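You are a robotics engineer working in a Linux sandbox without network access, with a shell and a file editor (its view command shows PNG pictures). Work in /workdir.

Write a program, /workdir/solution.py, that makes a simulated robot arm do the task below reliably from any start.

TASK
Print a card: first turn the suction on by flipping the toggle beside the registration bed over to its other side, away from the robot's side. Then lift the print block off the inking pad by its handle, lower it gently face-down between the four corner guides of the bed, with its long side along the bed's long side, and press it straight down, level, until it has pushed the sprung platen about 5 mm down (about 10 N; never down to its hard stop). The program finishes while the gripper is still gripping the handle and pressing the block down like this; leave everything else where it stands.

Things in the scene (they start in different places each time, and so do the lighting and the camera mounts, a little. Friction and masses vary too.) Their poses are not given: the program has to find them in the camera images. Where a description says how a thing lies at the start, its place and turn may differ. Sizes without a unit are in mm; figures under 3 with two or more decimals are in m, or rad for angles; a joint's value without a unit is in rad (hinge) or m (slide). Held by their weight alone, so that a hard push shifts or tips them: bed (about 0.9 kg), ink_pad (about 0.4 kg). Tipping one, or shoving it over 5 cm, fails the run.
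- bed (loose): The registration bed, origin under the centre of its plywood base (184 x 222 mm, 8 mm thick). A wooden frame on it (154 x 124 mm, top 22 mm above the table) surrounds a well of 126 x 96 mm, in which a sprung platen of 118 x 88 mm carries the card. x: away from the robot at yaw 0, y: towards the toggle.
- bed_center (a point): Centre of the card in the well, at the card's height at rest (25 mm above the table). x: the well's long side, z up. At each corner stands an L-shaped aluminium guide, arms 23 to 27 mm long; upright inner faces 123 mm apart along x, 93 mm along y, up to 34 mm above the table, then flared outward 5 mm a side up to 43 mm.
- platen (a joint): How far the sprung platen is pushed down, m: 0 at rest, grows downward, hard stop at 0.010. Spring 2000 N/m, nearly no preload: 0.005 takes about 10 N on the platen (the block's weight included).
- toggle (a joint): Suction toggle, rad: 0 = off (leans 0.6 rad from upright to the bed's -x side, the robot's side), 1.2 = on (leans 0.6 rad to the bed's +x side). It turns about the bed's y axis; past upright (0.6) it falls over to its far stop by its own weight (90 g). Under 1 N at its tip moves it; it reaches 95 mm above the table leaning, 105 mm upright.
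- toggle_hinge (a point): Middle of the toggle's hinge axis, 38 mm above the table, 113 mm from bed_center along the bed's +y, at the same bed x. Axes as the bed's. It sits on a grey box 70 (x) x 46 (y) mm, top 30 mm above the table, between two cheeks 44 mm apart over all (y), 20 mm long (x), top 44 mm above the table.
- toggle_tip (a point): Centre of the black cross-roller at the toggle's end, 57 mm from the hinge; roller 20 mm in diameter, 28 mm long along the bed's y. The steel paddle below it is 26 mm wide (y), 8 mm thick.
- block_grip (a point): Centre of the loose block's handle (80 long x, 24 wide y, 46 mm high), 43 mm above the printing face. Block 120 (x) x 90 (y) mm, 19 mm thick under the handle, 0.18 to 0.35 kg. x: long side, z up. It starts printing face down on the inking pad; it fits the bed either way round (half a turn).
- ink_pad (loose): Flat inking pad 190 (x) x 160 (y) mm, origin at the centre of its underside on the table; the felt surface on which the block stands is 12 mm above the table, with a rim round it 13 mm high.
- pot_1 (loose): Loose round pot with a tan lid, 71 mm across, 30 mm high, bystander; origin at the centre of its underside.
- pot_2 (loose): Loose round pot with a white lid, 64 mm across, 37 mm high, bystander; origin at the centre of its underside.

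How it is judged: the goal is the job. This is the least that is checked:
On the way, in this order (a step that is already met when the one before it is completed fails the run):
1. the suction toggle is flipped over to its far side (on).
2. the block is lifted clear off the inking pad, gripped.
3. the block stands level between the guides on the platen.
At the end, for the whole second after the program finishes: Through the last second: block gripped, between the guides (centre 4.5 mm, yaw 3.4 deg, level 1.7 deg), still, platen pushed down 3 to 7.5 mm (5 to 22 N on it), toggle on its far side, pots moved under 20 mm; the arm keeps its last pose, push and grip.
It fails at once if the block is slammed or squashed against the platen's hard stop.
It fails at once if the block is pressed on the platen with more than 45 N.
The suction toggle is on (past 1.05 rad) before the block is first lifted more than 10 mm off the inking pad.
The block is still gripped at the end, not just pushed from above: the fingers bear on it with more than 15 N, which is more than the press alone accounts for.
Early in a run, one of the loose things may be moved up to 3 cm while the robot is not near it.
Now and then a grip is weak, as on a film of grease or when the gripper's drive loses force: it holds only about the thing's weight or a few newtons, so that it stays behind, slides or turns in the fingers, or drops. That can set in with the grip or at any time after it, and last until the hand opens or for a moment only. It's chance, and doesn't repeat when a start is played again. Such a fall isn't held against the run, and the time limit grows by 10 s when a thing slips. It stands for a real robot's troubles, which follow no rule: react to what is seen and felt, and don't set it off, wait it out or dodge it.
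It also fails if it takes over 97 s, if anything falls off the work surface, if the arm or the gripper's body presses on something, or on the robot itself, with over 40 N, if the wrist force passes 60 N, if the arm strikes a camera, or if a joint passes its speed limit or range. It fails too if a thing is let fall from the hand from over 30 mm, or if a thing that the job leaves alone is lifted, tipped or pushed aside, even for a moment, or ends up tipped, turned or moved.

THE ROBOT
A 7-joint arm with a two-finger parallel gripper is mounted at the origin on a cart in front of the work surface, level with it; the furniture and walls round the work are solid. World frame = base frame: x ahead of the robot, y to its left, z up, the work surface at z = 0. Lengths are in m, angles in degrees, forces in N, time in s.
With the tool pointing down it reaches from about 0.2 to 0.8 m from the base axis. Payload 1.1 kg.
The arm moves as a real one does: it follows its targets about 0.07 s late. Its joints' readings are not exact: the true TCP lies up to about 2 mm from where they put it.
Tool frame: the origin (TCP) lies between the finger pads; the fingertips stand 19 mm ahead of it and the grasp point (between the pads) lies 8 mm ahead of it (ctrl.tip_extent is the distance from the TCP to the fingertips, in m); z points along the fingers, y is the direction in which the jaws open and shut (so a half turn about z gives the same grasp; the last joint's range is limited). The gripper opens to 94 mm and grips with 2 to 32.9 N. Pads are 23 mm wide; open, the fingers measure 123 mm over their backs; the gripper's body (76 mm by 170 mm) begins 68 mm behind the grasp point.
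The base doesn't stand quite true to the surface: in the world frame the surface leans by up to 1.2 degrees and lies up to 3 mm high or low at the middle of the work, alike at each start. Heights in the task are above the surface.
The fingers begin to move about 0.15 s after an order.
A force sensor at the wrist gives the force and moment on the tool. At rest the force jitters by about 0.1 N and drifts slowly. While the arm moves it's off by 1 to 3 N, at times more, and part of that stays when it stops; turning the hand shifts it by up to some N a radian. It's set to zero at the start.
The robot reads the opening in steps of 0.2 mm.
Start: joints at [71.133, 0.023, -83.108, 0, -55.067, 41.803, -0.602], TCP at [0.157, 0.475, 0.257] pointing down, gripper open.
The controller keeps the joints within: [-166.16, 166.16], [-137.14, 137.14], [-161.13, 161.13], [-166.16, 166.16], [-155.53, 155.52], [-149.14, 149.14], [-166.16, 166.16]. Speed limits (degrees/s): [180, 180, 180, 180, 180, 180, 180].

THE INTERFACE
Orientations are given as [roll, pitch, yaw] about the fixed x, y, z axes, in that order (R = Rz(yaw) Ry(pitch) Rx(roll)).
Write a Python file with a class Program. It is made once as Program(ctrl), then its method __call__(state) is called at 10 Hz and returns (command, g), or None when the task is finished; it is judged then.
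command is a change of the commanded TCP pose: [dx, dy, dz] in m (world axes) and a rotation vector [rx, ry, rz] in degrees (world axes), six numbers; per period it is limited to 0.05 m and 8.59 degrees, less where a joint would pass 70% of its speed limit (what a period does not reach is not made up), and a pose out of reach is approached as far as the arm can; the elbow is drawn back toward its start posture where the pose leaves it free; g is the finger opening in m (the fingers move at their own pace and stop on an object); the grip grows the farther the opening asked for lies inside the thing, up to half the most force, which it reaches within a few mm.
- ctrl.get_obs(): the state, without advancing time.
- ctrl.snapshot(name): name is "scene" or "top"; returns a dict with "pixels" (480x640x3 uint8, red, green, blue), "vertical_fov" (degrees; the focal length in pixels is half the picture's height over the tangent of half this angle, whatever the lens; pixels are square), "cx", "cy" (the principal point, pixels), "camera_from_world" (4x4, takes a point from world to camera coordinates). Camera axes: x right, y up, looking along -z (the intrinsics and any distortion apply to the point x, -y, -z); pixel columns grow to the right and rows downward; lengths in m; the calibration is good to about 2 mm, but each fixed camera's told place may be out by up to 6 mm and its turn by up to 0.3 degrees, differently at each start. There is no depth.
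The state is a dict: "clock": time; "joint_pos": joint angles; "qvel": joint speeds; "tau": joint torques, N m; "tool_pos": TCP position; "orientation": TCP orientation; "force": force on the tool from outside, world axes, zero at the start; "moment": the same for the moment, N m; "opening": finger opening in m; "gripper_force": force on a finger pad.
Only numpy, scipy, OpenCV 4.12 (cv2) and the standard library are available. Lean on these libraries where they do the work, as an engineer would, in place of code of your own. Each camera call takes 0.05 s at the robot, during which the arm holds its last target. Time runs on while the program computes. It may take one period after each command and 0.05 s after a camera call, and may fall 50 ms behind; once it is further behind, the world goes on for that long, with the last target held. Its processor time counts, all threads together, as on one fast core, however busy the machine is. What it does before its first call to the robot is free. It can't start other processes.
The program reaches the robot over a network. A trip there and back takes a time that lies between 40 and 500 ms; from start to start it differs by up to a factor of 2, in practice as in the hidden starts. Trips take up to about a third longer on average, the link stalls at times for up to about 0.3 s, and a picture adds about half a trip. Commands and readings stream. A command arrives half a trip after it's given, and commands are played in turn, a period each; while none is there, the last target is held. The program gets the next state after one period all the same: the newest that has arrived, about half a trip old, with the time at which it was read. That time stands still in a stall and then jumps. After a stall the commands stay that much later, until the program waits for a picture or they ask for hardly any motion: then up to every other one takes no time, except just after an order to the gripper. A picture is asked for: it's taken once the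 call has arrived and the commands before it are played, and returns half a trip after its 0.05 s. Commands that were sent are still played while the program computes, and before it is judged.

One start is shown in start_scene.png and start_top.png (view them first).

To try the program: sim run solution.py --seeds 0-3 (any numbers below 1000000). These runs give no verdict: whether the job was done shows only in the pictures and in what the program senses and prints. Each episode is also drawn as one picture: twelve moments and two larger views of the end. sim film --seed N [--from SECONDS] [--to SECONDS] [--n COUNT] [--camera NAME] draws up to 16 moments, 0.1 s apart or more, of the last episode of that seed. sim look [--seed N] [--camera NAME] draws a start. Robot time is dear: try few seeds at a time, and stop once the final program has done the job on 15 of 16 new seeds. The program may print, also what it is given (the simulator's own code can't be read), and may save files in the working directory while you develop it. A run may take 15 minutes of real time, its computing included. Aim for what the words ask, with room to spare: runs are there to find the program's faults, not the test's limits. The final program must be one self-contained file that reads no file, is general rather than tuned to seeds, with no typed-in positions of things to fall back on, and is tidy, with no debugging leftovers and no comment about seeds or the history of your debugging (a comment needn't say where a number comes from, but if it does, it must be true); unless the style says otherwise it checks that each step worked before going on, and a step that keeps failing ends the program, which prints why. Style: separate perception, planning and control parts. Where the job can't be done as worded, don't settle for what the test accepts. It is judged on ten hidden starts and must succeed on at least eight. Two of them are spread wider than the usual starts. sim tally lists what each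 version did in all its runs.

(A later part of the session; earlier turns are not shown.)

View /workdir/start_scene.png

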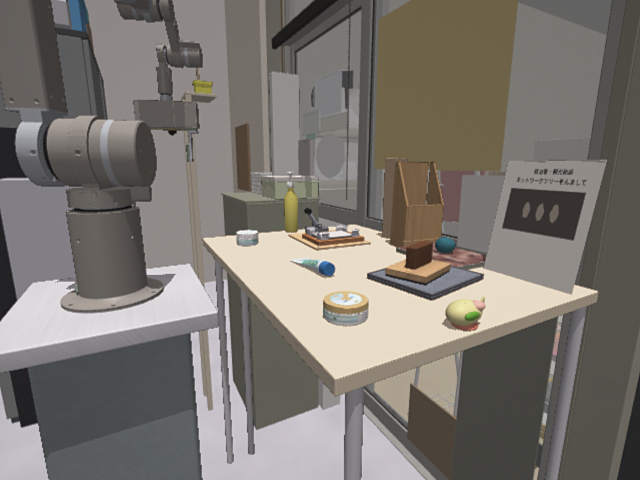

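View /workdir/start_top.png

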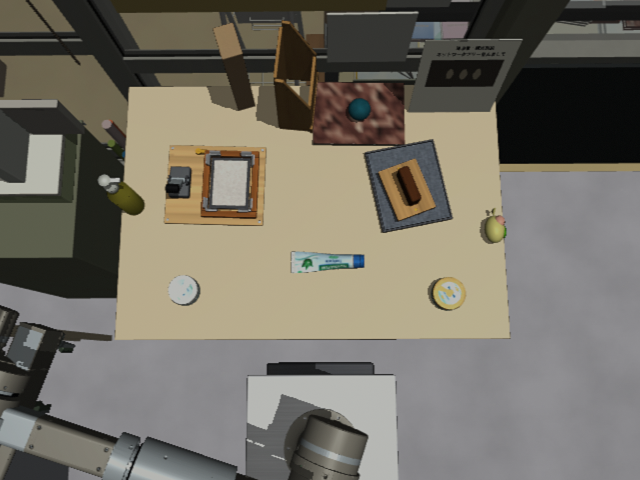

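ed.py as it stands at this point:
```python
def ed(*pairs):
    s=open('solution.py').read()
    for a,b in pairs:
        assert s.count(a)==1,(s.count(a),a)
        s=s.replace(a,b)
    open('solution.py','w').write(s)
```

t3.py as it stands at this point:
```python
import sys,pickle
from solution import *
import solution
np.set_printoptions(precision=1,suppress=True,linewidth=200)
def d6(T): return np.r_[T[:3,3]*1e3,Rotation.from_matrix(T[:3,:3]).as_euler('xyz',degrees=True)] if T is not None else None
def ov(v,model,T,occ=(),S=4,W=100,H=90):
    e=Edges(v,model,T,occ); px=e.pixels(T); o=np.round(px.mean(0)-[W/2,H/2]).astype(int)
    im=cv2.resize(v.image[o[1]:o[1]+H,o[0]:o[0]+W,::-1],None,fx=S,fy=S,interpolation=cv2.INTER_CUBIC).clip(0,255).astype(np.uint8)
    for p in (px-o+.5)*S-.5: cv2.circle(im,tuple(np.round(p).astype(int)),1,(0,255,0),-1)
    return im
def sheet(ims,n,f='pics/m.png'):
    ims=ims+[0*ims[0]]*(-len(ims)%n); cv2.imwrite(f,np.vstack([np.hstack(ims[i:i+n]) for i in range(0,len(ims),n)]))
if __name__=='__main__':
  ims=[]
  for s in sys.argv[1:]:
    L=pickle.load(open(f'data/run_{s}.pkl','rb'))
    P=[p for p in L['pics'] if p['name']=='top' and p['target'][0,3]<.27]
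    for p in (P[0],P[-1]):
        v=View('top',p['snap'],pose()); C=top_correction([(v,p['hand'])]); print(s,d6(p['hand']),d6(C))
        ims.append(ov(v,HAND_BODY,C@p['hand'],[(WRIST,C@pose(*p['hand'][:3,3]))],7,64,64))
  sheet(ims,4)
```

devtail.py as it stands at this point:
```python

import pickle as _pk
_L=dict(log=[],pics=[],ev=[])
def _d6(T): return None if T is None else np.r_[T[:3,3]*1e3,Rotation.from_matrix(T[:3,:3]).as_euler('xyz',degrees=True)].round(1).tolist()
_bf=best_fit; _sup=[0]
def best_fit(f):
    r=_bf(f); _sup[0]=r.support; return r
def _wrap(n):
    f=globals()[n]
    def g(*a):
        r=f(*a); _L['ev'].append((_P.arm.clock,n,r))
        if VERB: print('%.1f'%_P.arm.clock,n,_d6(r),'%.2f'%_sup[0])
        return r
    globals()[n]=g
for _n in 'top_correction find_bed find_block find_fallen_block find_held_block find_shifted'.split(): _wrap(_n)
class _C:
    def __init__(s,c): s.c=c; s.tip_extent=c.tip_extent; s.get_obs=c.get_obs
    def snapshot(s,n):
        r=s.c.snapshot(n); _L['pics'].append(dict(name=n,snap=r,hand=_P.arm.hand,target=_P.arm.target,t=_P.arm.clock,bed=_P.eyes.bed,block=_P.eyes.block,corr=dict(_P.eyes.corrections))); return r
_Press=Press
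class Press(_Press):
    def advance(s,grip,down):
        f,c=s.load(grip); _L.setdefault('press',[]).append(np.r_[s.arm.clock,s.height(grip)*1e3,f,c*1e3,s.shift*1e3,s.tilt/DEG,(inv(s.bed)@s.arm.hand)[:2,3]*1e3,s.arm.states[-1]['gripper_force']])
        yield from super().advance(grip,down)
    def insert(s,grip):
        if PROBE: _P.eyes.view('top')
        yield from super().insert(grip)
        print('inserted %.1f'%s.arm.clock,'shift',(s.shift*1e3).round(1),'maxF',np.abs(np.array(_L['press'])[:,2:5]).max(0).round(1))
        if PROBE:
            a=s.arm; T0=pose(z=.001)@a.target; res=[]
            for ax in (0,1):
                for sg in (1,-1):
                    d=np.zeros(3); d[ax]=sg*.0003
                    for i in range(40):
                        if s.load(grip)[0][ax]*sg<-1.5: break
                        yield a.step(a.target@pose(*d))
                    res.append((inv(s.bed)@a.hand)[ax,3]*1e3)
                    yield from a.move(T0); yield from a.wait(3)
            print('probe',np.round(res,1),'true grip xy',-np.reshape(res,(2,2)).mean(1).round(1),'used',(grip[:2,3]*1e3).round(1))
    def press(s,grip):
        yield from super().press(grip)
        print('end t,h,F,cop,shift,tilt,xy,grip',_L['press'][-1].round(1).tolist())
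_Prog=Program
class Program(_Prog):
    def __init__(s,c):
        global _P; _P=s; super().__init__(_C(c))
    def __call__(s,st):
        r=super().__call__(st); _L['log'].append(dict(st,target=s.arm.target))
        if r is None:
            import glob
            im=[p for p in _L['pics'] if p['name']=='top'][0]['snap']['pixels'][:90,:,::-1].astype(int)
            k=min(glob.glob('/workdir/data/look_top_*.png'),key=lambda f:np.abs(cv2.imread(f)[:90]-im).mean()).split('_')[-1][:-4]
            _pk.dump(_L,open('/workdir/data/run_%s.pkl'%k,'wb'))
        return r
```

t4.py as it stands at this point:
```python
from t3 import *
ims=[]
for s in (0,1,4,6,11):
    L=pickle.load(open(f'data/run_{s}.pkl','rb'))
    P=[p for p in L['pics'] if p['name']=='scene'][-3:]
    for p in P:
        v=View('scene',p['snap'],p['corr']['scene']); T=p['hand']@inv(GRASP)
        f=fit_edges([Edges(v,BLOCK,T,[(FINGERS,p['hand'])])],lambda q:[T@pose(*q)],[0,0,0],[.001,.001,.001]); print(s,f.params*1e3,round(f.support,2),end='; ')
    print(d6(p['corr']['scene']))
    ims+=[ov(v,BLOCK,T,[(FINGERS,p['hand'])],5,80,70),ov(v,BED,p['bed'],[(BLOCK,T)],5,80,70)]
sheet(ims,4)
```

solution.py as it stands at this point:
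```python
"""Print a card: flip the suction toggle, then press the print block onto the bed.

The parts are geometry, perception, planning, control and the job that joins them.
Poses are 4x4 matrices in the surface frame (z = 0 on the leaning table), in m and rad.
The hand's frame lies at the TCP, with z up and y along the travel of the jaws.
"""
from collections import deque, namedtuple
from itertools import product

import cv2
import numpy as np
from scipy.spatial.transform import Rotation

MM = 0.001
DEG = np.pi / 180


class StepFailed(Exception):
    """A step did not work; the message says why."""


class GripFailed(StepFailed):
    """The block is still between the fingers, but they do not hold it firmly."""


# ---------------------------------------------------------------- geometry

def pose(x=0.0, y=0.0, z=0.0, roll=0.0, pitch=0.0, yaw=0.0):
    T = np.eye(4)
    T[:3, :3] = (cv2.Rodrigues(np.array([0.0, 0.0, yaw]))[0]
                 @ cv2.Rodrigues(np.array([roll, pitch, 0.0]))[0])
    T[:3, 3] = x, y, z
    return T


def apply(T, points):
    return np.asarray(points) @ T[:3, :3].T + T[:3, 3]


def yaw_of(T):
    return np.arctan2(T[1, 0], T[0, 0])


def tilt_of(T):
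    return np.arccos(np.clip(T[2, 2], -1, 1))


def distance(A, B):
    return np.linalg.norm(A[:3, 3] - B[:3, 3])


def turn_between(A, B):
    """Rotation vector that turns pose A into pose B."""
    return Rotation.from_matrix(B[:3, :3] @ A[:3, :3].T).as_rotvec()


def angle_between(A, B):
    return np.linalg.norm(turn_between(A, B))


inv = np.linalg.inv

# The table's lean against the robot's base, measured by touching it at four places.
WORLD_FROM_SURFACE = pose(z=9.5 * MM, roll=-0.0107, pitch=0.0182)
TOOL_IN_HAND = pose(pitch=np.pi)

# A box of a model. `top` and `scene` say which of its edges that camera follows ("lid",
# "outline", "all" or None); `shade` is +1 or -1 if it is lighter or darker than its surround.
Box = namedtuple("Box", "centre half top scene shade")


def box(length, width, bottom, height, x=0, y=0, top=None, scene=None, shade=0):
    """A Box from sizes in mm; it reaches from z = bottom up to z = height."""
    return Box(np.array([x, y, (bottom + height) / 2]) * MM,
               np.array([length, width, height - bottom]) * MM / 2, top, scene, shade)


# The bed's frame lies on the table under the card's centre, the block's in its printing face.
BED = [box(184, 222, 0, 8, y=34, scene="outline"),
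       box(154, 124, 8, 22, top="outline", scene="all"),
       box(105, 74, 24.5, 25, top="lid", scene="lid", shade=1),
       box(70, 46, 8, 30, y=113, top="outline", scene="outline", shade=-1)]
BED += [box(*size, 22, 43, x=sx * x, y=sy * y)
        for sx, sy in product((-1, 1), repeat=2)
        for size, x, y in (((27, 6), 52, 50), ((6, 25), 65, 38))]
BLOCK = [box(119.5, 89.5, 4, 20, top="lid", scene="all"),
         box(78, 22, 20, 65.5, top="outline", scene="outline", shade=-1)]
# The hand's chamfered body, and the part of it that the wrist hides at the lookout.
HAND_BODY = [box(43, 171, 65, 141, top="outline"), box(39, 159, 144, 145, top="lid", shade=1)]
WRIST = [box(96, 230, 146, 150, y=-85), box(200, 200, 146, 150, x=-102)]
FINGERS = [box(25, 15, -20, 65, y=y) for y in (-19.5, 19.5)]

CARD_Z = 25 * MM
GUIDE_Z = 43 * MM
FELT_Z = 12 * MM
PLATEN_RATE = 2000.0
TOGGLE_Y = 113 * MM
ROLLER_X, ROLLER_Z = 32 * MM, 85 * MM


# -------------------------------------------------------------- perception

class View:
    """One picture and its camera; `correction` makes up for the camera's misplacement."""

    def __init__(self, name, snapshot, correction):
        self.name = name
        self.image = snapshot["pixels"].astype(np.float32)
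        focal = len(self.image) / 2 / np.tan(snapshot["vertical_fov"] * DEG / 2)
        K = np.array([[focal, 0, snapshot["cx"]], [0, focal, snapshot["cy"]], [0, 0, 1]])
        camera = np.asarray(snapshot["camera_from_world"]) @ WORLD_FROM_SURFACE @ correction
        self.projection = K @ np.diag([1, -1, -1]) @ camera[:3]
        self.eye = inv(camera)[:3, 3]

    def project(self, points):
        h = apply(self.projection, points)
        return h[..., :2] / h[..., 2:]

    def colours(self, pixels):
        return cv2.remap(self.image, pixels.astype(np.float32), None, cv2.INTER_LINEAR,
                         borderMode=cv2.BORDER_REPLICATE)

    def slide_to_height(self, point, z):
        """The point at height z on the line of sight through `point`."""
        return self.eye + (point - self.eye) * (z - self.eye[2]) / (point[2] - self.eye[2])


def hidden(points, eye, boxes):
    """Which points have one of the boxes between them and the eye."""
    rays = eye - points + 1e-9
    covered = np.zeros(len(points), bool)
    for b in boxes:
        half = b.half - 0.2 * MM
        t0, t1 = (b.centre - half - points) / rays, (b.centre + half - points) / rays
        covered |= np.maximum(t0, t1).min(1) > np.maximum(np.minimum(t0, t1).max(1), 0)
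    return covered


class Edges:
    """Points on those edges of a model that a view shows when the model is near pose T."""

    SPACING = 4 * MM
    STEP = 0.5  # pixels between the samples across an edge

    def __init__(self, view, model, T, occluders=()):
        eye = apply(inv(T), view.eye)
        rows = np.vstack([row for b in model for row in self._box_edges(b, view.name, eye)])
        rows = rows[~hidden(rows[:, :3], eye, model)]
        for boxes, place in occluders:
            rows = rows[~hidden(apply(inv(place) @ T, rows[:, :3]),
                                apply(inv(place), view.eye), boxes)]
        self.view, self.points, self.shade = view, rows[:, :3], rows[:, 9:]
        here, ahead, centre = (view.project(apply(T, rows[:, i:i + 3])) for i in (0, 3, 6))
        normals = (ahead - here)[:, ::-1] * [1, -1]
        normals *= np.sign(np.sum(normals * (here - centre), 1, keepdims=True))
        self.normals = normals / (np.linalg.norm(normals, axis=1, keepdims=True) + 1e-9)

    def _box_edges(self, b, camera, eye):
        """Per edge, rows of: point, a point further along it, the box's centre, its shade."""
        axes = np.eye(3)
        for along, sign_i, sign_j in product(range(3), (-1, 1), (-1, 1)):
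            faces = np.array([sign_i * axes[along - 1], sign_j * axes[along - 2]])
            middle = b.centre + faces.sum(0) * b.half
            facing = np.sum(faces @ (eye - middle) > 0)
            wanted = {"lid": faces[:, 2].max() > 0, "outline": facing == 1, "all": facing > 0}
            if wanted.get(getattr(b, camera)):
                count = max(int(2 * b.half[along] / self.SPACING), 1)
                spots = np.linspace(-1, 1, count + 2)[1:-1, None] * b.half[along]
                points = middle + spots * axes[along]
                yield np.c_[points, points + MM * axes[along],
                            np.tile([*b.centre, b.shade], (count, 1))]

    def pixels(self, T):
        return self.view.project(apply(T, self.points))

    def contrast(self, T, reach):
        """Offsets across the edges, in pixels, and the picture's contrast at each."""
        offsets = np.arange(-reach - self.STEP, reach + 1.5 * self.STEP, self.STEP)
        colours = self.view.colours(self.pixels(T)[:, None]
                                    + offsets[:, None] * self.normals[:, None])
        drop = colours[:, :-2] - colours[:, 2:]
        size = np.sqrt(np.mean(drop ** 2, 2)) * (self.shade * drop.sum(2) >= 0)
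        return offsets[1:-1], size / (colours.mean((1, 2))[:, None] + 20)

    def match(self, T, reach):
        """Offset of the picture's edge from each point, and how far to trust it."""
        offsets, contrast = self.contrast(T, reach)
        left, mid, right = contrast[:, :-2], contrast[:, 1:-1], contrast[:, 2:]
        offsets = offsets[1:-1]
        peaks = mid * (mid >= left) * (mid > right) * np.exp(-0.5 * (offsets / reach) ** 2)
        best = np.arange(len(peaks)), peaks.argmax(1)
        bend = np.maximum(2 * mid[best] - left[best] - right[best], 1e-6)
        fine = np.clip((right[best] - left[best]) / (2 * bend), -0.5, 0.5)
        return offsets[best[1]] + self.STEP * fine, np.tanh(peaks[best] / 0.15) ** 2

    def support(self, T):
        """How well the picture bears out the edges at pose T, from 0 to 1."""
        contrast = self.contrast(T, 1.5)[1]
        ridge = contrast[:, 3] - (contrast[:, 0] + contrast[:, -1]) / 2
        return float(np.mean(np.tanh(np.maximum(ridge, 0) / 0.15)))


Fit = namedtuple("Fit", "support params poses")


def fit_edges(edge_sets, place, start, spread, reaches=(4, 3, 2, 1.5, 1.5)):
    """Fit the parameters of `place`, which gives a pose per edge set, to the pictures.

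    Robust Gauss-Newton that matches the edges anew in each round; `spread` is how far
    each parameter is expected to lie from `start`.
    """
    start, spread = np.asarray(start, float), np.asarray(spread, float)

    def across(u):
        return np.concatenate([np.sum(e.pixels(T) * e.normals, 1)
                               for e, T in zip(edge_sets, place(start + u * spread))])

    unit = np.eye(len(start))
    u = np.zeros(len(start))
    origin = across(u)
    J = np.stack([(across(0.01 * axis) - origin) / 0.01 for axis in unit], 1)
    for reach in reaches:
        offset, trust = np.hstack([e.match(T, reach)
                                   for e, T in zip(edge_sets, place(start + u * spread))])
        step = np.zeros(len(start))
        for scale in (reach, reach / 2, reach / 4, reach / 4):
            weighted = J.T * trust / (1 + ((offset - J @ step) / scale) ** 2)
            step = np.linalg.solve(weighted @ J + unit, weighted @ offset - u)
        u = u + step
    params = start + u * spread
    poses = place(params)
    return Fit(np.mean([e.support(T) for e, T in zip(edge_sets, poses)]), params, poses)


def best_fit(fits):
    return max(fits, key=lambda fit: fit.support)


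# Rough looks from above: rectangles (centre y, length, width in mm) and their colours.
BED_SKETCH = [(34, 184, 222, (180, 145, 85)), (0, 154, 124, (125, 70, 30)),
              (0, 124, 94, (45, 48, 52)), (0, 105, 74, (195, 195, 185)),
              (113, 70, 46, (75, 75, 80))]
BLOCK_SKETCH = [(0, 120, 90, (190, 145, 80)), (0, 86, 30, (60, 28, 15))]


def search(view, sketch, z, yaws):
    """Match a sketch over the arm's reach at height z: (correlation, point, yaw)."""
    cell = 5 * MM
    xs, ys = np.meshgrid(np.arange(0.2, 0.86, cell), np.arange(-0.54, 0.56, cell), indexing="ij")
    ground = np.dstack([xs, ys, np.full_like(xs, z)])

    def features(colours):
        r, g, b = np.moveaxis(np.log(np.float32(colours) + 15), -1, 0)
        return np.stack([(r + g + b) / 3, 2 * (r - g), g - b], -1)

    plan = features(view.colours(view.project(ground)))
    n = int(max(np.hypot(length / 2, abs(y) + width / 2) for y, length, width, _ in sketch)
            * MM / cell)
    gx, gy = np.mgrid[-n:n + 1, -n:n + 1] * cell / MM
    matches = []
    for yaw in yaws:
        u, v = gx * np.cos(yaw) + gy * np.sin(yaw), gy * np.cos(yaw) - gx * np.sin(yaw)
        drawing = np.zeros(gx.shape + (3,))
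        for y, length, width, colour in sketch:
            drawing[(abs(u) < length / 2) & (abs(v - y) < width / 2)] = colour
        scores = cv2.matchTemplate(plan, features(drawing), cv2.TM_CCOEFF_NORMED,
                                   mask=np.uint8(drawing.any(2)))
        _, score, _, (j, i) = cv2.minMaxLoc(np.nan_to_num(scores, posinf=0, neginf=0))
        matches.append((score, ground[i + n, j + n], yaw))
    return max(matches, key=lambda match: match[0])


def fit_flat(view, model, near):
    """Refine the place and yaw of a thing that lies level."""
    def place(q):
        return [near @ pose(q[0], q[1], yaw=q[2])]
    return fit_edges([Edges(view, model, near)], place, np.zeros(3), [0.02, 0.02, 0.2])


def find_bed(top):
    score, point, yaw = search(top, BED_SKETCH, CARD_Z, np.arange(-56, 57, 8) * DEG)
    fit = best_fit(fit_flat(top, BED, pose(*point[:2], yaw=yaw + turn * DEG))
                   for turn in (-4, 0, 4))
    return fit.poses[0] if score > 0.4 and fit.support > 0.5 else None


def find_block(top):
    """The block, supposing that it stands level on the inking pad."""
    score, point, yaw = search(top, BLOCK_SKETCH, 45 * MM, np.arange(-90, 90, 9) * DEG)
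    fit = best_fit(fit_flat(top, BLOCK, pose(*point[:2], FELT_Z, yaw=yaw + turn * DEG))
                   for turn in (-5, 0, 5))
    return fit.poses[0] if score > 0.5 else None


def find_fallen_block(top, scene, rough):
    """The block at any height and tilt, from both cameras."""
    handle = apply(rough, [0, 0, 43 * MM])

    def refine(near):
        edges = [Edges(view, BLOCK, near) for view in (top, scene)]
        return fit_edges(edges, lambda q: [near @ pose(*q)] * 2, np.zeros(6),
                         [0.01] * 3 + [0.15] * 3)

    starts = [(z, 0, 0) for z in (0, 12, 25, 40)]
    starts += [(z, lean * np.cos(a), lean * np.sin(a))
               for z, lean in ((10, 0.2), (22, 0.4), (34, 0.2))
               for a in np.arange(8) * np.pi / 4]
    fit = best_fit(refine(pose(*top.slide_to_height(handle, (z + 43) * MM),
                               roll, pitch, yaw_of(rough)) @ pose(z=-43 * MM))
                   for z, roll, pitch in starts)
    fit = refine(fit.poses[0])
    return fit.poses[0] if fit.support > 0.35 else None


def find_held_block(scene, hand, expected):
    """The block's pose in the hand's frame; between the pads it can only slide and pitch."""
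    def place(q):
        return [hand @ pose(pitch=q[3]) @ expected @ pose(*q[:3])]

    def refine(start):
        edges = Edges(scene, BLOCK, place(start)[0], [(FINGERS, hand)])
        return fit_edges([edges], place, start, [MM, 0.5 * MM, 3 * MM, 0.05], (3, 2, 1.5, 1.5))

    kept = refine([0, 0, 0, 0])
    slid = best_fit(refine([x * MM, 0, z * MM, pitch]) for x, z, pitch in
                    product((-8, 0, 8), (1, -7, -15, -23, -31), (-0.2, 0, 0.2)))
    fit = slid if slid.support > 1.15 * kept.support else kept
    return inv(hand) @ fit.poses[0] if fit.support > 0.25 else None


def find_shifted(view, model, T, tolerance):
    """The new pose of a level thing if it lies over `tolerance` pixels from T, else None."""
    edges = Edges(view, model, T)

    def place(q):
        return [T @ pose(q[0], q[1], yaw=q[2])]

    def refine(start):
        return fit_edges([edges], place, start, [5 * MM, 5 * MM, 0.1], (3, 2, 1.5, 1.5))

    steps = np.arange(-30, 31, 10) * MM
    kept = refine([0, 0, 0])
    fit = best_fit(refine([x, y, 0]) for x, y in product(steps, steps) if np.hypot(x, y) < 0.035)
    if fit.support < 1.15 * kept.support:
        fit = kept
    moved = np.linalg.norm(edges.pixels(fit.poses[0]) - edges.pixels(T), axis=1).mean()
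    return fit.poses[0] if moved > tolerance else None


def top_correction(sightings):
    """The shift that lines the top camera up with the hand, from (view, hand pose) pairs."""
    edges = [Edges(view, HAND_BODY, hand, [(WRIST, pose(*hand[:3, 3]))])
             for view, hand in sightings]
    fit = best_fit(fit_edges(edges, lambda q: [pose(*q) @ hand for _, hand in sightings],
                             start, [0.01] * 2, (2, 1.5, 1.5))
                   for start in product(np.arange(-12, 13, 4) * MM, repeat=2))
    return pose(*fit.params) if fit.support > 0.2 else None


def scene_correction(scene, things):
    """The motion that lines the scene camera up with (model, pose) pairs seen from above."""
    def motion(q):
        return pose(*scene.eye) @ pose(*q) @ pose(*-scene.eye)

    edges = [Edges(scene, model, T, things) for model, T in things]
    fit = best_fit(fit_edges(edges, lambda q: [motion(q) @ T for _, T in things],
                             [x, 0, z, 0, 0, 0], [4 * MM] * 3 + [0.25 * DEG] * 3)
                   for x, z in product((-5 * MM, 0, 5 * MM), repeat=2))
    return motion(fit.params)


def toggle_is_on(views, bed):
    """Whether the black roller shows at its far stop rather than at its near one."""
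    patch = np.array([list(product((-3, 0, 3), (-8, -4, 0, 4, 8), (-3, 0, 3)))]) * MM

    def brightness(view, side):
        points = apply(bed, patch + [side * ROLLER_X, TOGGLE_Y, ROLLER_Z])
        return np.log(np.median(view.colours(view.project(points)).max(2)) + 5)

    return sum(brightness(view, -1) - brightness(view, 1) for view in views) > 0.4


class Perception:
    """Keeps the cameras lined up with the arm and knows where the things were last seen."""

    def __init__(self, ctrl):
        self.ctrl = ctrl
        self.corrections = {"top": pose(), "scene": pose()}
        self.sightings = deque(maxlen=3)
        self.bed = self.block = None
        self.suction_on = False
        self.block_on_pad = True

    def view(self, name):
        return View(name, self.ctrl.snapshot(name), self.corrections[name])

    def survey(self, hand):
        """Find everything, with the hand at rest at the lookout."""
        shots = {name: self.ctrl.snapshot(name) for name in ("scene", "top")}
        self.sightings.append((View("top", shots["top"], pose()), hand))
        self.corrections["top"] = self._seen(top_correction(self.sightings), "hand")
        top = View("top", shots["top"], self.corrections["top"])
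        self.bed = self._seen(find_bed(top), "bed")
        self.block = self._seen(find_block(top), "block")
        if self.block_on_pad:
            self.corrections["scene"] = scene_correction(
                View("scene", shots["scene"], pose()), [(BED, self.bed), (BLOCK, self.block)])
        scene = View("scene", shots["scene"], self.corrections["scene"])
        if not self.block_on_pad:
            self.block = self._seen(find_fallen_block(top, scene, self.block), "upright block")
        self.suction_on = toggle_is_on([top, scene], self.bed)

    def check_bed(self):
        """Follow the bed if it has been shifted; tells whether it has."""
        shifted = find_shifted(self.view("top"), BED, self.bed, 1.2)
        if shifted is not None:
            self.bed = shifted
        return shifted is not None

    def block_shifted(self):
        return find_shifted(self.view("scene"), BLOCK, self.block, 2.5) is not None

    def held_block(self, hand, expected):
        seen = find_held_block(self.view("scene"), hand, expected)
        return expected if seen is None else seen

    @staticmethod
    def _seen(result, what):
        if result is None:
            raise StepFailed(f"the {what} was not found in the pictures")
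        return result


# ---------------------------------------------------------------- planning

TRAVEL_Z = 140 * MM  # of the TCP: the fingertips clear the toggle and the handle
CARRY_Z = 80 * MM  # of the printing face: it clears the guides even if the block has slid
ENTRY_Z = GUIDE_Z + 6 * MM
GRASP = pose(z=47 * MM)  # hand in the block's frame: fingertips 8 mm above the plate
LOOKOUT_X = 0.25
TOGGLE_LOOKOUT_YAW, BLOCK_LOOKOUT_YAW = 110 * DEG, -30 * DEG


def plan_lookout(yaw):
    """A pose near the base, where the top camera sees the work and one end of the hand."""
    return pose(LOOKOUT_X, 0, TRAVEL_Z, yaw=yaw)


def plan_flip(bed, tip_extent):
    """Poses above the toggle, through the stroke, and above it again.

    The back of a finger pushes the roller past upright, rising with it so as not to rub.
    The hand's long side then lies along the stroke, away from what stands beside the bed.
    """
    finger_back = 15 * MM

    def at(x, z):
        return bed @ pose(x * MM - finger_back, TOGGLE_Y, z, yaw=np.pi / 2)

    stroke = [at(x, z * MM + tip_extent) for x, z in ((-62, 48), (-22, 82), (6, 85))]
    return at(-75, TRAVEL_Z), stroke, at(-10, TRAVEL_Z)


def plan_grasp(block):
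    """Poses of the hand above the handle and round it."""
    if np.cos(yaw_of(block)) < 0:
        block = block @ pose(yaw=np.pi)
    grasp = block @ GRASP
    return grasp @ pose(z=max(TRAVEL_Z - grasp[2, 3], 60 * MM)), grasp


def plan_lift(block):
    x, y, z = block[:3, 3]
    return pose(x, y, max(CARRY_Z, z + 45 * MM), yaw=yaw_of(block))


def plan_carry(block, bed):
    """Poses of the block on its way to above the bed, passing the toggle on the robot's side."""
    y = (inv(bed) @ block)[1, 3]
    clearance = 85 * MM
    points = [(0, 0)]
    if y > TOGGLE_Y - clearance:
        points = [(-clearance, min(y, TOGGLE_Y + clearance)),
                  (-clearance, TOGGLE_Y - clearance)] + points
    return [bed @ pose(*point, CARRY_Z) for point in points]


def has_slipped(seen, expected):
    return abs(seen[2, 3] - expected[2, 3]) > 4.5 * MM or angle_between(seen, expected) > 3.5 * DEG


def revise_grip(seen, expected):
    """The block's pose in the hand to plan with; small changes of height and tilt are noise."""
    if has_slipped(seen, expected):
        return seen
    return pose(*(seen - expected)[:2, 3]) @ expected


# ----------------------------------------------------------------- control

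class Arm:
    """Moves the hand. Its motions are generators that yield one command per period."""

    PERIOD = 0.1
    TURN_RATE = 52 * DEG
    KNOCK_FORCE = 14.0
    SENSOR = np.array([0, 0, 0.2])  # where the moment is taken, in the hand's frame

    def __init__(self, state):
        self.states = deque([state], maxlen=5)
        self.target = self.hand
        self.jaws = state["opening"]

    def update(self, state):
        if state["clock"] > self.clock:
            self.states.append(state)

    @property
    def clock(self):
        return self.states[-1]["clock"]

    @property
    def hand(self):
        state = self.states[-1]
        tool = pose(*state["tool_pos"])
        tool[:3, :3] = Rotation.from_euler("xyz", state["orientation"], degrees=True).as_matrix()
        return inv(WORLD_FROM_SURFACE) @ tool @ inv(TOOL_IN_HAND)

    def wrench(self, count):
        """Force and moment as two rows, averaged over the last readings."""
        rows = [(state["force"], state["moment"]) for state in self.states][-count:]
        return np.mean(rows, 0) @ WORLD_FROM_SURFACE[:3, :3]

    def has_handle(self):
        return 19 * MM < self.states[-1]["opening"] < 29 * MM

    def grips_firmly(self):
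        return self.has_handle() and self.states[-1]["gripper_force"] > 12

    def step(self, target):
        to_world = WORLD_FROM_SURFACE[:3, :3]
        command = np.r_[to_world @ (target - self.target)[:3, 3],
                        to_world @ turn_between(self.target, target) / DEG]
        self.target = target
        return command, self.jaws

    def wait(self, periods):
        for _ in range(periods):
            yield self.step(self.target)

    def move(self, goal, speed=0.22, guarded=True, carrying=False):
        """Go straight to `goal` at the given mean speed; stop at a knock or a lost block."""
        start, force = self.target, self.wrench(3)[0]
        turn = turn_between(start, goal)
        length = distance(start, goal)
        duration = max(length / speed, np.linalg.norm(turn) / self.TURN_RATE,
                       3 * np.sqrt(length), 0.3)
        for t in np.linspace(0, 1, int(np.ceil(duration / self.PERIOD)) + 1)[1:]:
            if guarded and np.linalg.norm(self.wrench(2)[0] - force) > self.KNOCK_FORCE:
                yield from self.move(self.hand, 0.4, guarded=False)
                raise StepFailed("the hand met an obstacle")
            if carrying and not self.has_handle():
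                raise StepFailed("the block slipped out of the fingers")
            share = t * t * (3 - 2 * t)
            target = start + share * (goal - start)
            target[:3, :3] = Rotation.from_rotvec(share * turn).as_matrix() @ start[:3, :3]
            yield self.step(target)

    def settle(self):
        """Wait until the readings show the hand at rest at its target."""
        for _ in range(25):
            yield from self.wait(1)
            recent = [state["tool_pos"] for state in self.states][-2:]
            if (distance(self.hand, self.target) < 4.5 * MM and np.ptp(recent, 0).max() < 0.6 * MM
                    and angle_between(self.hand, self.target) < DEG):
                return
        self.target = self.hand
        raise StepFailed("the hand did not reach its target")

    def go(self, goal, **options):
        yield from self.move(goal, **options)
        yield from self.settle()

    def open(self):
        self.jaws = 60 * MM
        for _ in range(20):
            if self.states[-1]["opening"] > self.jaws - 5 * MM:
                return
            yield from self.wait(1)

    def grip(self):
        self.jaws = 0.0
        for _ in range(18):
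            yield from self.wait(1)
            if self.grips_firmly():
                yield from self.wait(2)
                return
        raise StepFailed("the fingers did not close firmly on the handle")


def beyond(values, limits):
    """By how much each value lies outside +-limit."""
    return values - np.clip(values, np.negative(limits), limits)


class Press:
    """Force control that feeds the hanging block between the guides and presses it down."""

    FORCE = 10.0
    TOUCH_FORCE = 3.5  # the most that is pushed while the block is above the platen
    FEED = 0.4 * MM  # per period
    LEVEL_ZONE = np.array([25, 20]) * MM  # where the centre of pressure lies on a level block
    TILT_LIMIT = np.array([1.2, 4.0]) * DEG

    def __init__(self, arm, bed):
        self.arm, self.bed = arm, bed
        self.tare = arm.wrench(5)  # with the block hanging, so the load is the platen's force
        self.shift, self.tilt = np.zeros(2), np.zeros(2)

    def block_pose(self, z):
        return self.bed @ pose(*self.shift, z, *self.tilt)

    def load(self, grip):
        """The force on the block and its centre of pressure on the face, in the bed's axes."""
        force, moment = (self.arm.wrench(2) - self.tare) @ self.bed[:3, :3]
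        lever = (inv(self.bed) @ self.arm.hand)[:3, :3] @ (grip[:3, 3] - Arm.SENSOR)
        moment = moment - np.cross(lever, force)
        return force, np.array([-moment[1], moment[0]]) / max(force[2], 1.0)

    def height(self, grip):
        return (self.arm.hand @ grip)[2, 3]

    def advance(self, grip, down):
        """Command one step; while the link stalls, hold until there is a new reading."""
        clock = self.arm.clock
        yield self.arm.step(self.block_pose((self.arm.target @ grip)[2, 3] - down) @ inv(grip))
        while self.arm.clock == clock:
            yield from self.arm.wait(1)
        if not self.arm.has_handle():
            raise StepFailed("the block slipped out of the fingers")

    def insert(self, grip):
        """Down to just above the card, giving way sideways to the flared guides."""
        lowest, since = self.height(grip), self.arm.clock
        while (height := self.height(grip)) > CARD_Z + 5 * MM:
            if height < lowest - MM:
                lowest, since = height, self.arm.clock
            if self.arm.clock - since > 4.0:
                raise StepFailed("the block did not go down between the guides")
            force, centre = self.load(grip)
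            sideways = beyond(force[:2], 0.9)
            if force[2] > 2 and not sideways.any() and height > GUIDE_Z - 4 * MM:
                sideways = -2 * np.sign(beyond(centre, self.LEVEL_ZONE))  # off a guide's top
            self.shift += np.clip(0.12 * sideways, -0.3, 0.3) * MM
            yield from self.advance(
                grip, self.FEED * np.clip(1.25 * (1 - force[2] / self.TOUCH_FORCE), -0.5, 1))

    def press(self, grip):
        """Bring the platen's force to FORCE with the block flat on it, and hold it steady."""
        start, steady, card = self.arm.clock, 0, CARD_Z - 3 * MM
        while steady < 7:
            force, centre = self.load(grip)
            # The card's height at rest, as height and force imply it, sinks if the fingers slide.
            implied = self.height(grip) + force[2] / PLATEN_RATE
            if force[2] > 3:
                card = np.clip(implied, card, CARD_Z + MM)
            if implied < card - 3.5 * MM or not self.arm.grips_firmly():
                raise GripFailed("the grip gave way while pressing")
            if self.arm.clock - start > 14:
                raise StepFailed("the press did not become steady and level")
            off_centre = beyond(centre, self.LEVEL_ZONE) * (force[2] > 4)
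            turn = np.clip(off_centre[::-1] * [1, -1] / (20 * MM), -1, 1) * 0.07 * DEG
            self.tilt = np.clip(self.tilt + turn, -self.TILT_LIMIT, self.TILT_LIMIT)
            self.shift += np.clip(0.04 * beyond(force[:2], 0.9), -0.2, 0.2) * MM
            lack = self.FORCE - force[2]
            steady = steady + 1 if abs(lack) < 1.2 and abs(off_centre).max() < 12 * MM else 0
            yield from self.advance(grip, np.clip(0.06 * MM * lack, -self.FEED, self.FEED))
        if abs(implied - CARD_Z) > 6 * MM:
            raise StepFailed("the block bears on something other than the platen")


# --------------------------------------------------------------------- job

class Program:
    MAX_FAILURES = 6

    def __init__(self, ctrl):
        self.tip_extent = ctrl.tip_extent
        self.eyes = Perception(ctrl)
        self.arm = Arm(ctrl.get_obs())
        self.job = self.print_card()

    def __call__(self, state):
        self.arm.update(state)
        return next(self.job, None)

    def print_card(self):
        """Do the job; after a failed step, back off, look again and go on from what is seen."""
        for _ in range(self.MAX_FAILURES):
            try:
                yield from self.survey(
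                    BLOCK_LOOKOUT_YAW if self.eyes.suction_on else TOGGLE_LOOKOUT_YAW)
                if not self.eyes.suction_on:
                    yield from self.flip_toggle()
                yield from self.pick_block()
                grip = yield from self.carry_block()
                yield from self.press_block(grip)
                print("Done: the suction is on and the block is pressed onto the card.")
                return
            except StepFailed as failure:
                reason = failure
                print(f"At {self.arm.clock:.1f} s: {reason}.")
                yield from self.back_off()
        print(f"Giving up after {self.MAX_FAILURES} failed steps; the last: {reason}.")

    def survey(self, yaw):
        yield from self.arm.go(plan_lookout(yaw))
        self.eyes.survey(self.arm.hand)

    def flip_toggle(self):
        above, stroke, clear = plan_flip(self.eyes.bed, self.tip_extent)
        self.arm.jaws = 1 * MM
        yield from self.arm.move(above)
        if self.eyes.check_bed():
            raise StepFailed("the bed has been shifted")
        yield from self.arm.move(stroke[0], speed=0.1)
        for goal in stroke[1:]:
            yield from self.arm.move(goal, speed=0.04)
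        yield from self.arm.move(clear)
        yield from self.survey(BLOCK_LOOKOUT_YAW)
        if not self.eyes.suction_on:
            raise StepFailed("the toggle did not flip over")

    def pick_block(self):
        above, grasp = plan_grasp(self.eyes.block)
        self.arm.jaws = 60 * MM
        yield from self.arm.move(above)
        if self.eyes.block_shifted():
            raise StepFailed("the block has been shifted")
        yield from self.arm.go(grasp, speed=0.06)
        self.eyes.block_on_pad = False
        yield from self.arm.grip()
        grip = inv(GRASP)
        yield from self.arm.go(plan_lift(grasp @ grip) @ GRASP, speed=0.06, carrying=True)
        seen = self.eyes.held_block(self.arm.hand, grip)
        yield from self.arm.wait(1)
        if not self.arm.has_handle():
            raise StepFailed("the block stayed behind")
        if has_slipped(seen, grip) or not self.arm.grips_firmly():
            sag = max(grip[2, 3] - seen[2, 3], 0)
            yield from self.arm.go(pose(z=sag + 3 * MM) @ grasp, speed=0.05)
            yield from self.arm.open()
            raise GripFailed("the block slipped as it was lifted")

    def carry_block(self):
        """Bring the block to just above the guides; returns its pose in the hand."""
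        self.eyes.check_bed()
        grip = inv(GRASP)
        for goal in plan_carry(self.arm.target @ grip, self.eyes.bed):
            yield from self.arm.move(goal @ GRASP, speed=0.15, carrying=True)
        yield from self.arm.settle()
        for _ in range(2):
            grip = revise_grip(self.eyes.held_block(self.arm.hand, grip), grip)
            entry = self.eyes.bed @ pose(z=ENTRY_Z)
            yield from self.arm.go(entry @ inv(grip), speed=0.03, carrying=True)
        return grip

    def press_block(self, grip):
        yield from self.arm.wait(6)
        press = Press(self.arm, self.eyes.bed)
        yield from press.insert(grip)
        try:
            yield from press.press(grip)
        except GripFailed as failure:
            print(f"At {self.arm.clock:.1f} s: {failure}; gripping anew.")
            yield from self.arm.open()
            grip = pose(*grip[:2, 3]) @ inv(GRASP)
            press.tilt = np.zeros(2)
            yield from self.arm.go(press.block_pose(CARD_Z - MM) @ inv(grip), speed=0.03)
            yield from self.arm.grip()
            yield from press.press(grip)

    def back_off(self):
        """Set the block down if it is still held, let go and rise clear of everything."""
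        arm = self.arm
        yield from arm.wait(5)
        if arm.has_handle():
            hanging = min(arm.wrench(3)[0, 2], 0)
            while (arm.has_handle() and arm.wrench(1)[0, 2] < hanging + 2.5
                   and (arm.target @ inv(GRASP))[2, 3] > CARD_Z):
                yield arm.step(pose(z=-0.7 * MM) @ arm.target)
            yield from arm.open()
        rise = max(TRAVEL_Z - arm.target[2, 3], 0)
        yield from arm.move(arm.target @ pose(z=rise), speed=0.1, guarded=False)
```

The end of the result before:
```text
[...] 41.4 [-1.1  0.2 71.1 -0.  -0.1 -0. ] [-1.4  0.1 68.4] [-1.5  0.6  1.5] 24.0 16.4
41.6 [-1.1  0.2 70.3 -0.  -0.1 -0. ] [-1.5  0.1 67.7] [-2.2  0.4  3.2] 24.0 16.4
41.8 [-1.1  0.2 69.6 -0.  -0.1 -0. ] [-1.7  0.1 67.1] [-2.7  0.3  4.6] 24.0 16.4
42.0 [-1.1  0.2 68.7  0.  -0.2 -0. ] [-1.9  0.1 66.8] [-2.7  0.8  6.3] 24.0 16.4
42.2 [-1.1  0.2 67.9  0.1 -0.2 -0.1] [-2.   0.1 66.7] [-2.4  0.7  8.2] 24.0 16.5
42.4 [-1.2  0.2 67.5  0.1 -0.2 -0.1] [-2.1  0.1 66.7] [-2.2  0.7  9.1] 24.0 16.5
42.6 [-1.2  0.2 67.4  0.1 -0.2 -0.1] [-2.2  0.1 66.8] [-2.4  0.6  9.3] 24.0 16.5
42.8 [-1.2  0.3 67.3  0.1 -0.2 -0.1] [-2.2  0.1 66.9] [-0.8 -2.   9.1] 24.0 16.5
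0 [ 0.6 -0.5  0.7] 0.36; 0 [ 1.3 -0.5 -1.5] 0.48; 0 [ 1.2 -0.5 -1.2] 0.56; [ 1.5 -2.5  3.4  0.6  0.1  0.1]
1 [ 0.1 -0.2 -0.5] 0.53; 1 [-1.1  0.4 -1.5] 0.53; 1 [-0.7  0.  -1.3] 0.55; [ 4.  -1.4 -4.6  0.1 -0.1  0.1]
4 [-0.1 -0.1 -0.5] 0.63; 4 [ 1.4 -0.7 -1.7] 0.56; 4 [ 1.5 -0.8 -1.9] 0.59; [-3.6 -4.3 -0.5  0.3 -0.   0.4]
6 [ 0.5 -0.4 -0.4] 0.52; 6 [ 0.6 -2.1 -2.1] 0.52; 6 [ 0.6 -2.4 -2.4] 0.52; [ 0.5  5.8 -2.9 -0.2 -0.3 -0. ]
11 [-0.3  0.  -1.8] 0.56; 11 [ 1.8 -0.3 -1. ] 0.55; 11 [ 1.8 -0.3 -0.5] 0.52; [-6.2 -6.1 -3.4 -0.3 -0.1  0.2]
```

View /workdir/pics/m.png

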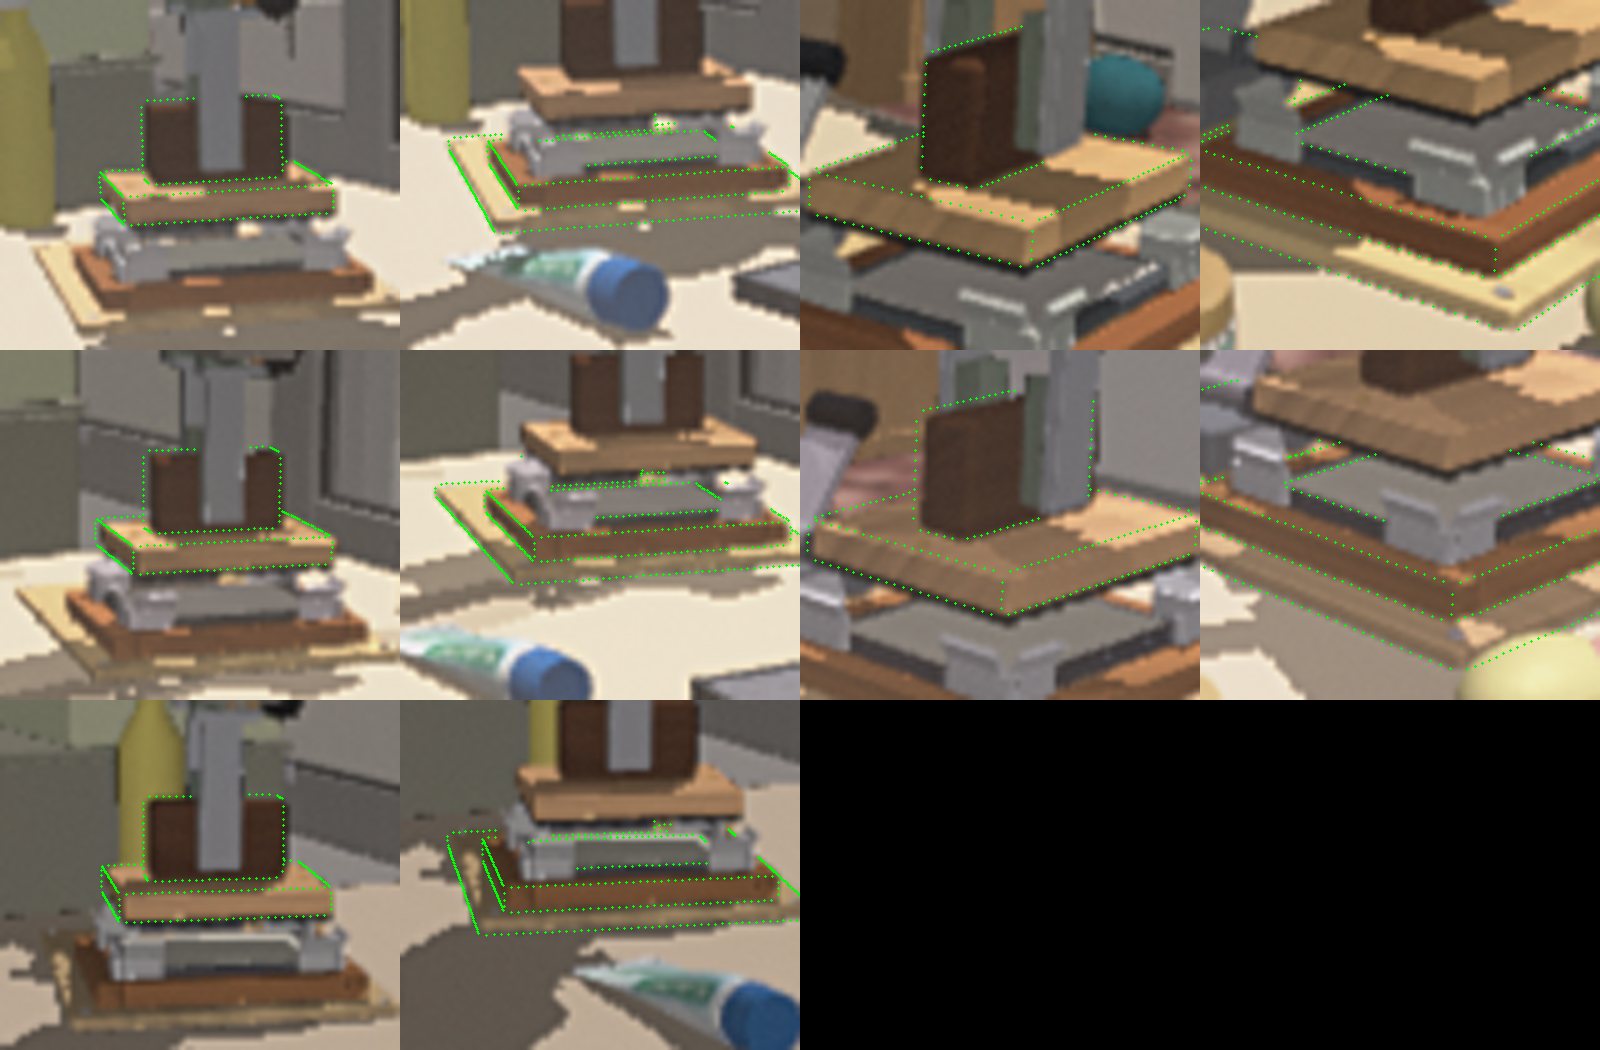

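```bash
cd /workdir; python3 - <<'E'
from ed import ed
s=open('solution.py').read()
def span(a,b): return s[s.index(a):s.index(b)]
ed((span('class Press:','# --------------------------------------------------------------------- job'),'''class Press:
    """Feels the hanging block down between the guides and presses it onto the platen."""

    FORCE = 10.0
    TOUCH_FORCE = 1.5
    FEED = 0.33 * MM  # per period
    # Heights of the printing face at which the plate's edge meets the ends of the flare.
    FLARE_TOP, FLARE_FOOT = 38.5 * MM, 29.5 * MM
    FLARE_SLOPE = 5 / 9
    PLAY = 1.3 * MM

    def __init__(self, arm, bed, grip):
        self.arm, self.bed, self.grip = arm, bed, grip
        self.tare = arm.wrench(5)  # with the block hanging, so the load is the platen's force
        self.centre = np.zeros(2)  # of the guides as felt, in the bed's frame
        self.trim = np.zeros(2)  # makes up for the arm's stiction

    def block(self, hand):
        """Where the block is in the bed's frame when the hand is at the given pose."""
        return (inv(self.bed) @ hand @ self.grip)[:3, 3]

    def hand_at(self, height):
        return self.bed @ pose(*(self.centre + self.trim), height) @ inv(self.grip)

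    def load(self, count=2):
        """The force on the block and its centre of pressure on the face, in the bed's axes."""
        force, moment = (self.arm.wrench(count) - self.tare) @ self.bed[:3, :3]
        lever = (inv(self.bed) @ self.arm.hand)[:3, :3] @ (self.grip[:3, 3] - Arm.SENSOR)
        moment = moment - np.cross(lever, force)
        return force, np.array([-moment[1], moment[0]]) / max(force[2], 1.0)

    def feed_towards(self, height):
        """Command one step; while the link stalls, hold until there is a new reading."""
        clock, now = self.arm.clock, self.block(self.arm.target)[2]
        yield self.arm.step(self.hand_at(np.clip(height, now - self.FEED, now + self.FEED)))
        while self.arm.clock == clock:
            yield from self.arm.wait(1)
        if not self.arm.has_handle():
            raise StepFailed("the block slipped out of the fingers")

    def descend(self):
        """Go down until the block is past the flare (False) or touches something (True)."""
        while (block := self.block(self.arm.hand))[2] > (self.FLARE_FOOT + CARD_Z) / 2:
            if np.linalg.norm(self.load()[0]) > self.TOUCH_FORCE:
                return True
            self.trim = np.clip(self.trim + 0.05 * beyond(self.centre - block[:2], 0.3 * MM),
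                                -2 * MM, 2 * MM)
            yield from self.feed_towards(CARD_Z - 3 * MM)
        return False

    def insert(self):
        """Descend; at each touch rise a little and move over by what its height implies."""
        for _ in range(5):
            if not (yield from self.descend()):
                return
            *place, height = self.block(self.arm.hand)
            yield self.arm.step(self.hand_at(height + 2.5 * MM))
            yield from self.arm.wait(1)
            force, pressure = self.load(3)
            axis = np.argmax(abs(force[:2]))
            off_centre = beyond(pressure, 28 * MM)
            if height < self.FLARE_TOP - MM and abs(force[axis]) > max(0.7, 0.2 * force[2]):
                gap = self.PLAY + self.FLARE_SLOPE * max(height - self.FLARE_FOOT, 0)
                self.centre[axis] = place[axis] + np.sign(force[axis]) * gap
            elif height < self.FLARE_FOOT:
                return
            elif force[2] > self.TOUCH_FORCE:
                if not off_centre.any():
                    raise GripFailed("the block slid down onto the card")
                self.centre -= np.sign(off_centre) * 4.5 * MM  # off the top of a guide
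            self.trim = np.zeros(2)
            yield from self.arm.go(self.hand_at(height + 2.5 * MM))
            yield from self.arm.wait(6)
        raise GripFailed("the block kept catching on the guides")

    def press(self):
        """Push the platen down until it bears FORCE steadily, checking that it is the platen."""
        start, steady, extra, highest = self.arm.clock, 0, 0.0, CARD_Z - 2 * MM
        while steady < 8:
            force, pressure = self.load(3)
            # The card's height at rest, as implied by the block's height and the spring's force.
            card = self.block(self.arm.hand)[2] + force[2] / PLATEN_RATE
            if force[2] > 4:
                if card > CARD_Z + 4.5 * MM:
                    raise GripFailed("the block jammed above the card")
                highest = np.clip(card, highest, CARD_Z + MM)
            if card < highest - 3.5 * MM or not self.arm.grips_firmly():
                raise GripFailed("the grip gave way while pressing")
            if self.arm.clock - start > 10:
                raise GripFailed("the press did not become steady")
            lack = self.FORCE - force[2]
            goal = card - self.FORCE / PLATEN_RATE - extra
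            if abs(self.block(self.arm.target)[2] - goal) < self.FEED and lack < 4:
                extra = np.clip(extra + 0.015 * MM * beyond(lack, 0.5), -2 * MM, 2 * MM)
            steady = steady + 1 if abs(lack) < 1.3 else 0
            yield from self.feed_towards(goal)
        if abs(pressure[0]) > 50 * MM:
            raise GripFailed("the block bears on one end instead of lying level")

    def grip_anew(self):
        """Ease off and let go, so that the block settles flat on the card, and grip it again."""
        yield from self.arm.move(pose(z=4 * MM) @ self.arm.hand, speed=0.01)
        yield from self.arm.open()
        self.grip = pose(*(self.grip @ GRASP)[:2, 3]) @ inv(GRASP)
        yield from self.arm.go(self.hand_at(CARD_Z - MM), speed=0.012)
        yield from self.arm.grip()


'''),
('SENSOR = np.array([0, 0, 0.2])','SENSOR = np.array([0, 0, 0.16])'),
(span('        press = Press(self.arm','    def back_off'),'''        press = Press(self.arm, self.eyes.bed, grip)
        for prepare in (press.insert, press.grip_anew, press.grip_anew):
            try:
                yield from prepare()
                yield from press.press()
                return
            except GripFailed as failure:
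                self.report(failure)
        raise StepFailed("the block could not be pressed down")

    def report(self, failure):
        print(f"At {self.arm.clock:.1f} s: {failure}.")

'''),
('''                print(f"At {self.arm.clock:.1f} s: {reason}.")''','                self.report(failure)'),
('raise GripFailed("the block slipped as it was lifted")','raise StepFailed("the block slipped as it was lifted")'),
('"""The block is still between the fingers, but they do not hold it firmly."""','"""The block is in the bed but badly held or seated, which a new grip can mend."""'),
('[MM, 0.5 * MM, 3 * MM, 0.05]','[MM, MM, 3 * MM, 0.05]'),
(span('        above, stroke, clear = plan_flip','        yield from self.arm.move(stroke[0]'),'''        self.arm.jaws = 1 * MM
        for _ in range(3):
            above, stroke, clear = plan_flip(self.eyes.bed, self.tip_extent)
            yield from self.arm.move(above)
            if not self.eyes.follow_bed():
                break
        else:
            raise StepFailed("the bed's place is uncertain")
'''),
('def check_bed','def follow_bed'),('        self.eyes.check_bed()\n','        self.eyes.follow_bed()\n'),
('''def find_shifted(view, model, T, tolerance):''','def find_shifted(views, model, T, tolerance):'),
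('    edges = Edges(view, model, T)\n','    edges = [Edges(view, model, T) for view in views]\n'),
('return [T @ pose(q[0], q[1], yaw=q[2])]','return [T @ pose(q[0], q[1], yaw=q[2])] * len(views)'),
('return fit_edges([edges], place, start, [5 * MM, 5 * MM, 0.1]','return fit_edges(edges, place, start, [5 * MM, 5 * MM, 0.1]'),
('moved = np.linalg.norm(edges.pixels(fit.poses[0]) - edges.pixels(T), axis=1).mean()','moved = max(np.linalg.norm(e.pixels(fit.poses[0]) - e.pixels(T), axis=1).mean() for e in edges)'),
('find_shifted(self.view("top"), BED, self.bed, 1.2)','find_shifted([self.view("scene"), self.view("top")], BED, self.bed, 1.5)'),
('find_shifted(self.view("scene"), BLOCK','find_shifted([self.view("scene")], BLOCK'),
('''                count = max(int(2 * b.half[along] / self.SPACING), 1)
''','''                sight = (eye - middle) / np.linalg.norm(eye - middle)
                count = int(2 * b.half[along] * np.sqrt(1 - sight[along] ** 2) / self.SPACING) + 1
'''),
('def __init__(self, view, model, T, occluders=()):\n','def __init__(self, view, model, T, occluders=(), clear_contrast=0.15):\n        self.clear_contrast = clear_contrast\n'),
('size / (colours.mean((1, 2))[:, None] + 20)','size / (colours.mean((1, 2))[:, None] + 20) / self.clear_contrast'),
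('peaks[best] / 0.15','peaks[best]'),('np.maximum(ridge, 0) / 0.15','np.maximum(ridge, 0)'),
('[(WRIST, pose(*hand[:3, 3]))])','[(WRIST, pose(*hand[:3, 3]))], clear_contrast=0.04)'),
('ENTRY_Z = GUIDE_Z + 6 * MM','ENTRY_Z = GUIDE_Z + 3 * MM'),
)
d=open('devtail.py').read()
d=d[:d.index('class Press(_Press)')]+'''class Press(_Press):
    def feed_towards(s,h):
        f,c=s.load(); _L.setdefault('press',[]).append(np.r_[s.arm.clock,s.block(s.arm.hand)*1e3,s.block(s.arm.target)[2]*1e3,f,c*1e3,s.centre*1e3,s.trim*1e3,s.arm.states[-1]['gripper_force']])
        yield from super().feed_towards(h)
    def descend(s):
        r=yield from super().descend()
        if r: print('touch %.1f'%s.arm.clock,(s.block(s.arm.hand)*1e3).round(1),s.load()[0].round(1))
        return r
    def insert(s):
        if PROBE: _P.eyes.view('top')
        yield from super().insert()
        print('inserted %.1f'%s.arm.clock,'centre',(s.centre*1e3).round(1),'grip',_d6(s.grip))
    def press(s):
        yield from super().press()
        r=_L['press'][-1].round(1); print('end',r[0],'block',r[1:4],'F',r[5:8],'cop',r[8:10],'grip',r[-1],'maxFz',np.array(_L['press'])[:,7].max().round(1))
'''+d[d.index('_Prog=Program'):]
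open('devtail.py','w').write(d)
E
cat > t5.py <<'E'
from t3 import *
ob=solution.best_fit; S=[0]
def bf(f):
    f=list(f); r=ob(f); o=[g.support for g in f if np.linalg.norm(g.params-r.params)>.003]; S[0]='%.2f/%.2f'%(r.support,max(o)); return r
solution.best_fit=bf
for s in sys.argv[1:]:
    L=pickle.load(open(f'data/run_{s}.pkl','rb'))
    P=[p for p in L['pics'] if p['name']=='top' and p['target'][0,3]<.27]; P=[(View('top',p['snap'],pose()),p['hand']) for p in (P[0],P[-1])]
    print(s,*[(str(d6(top_correction(x))[:2]),S[0]) for x in (P[:1],P[1:],P)])
E
python3 t5.py 0 1 4 6 11
```

```text
0 ('[3.7 0.4]', '0.82/0.74') ('[ 2.7 -0.2]', '0.86/0.76') ('[ 3.7 -0.3]', '0.86/0.58')
1 ('[-3.3  6. ]', '0.82/0.67') ('[-4.7  6.5]', '0.93/0.74') ('[-4.3  6. ]', '0.89/0.56')
4 ('[-5.4  1.6]', '0.76/0.69') ('[-6.   1.8]', '0.82/0.71') ('[-5.8  1.6]', '0.77/0.57')
6 ('[ 0.9 -0.7]', '0.53/0.52') ('[-0.5  0.8]', '0.61/0.56') ('[-0.8 -0.6]', '0.54/0.44')
11 ('[-7.2 -1.1]', '0.89/0.78') ('[-7.8 -1.6]', '0.98/0.76') ('[-7.6 -1.3]', '0.92/0.55')
```

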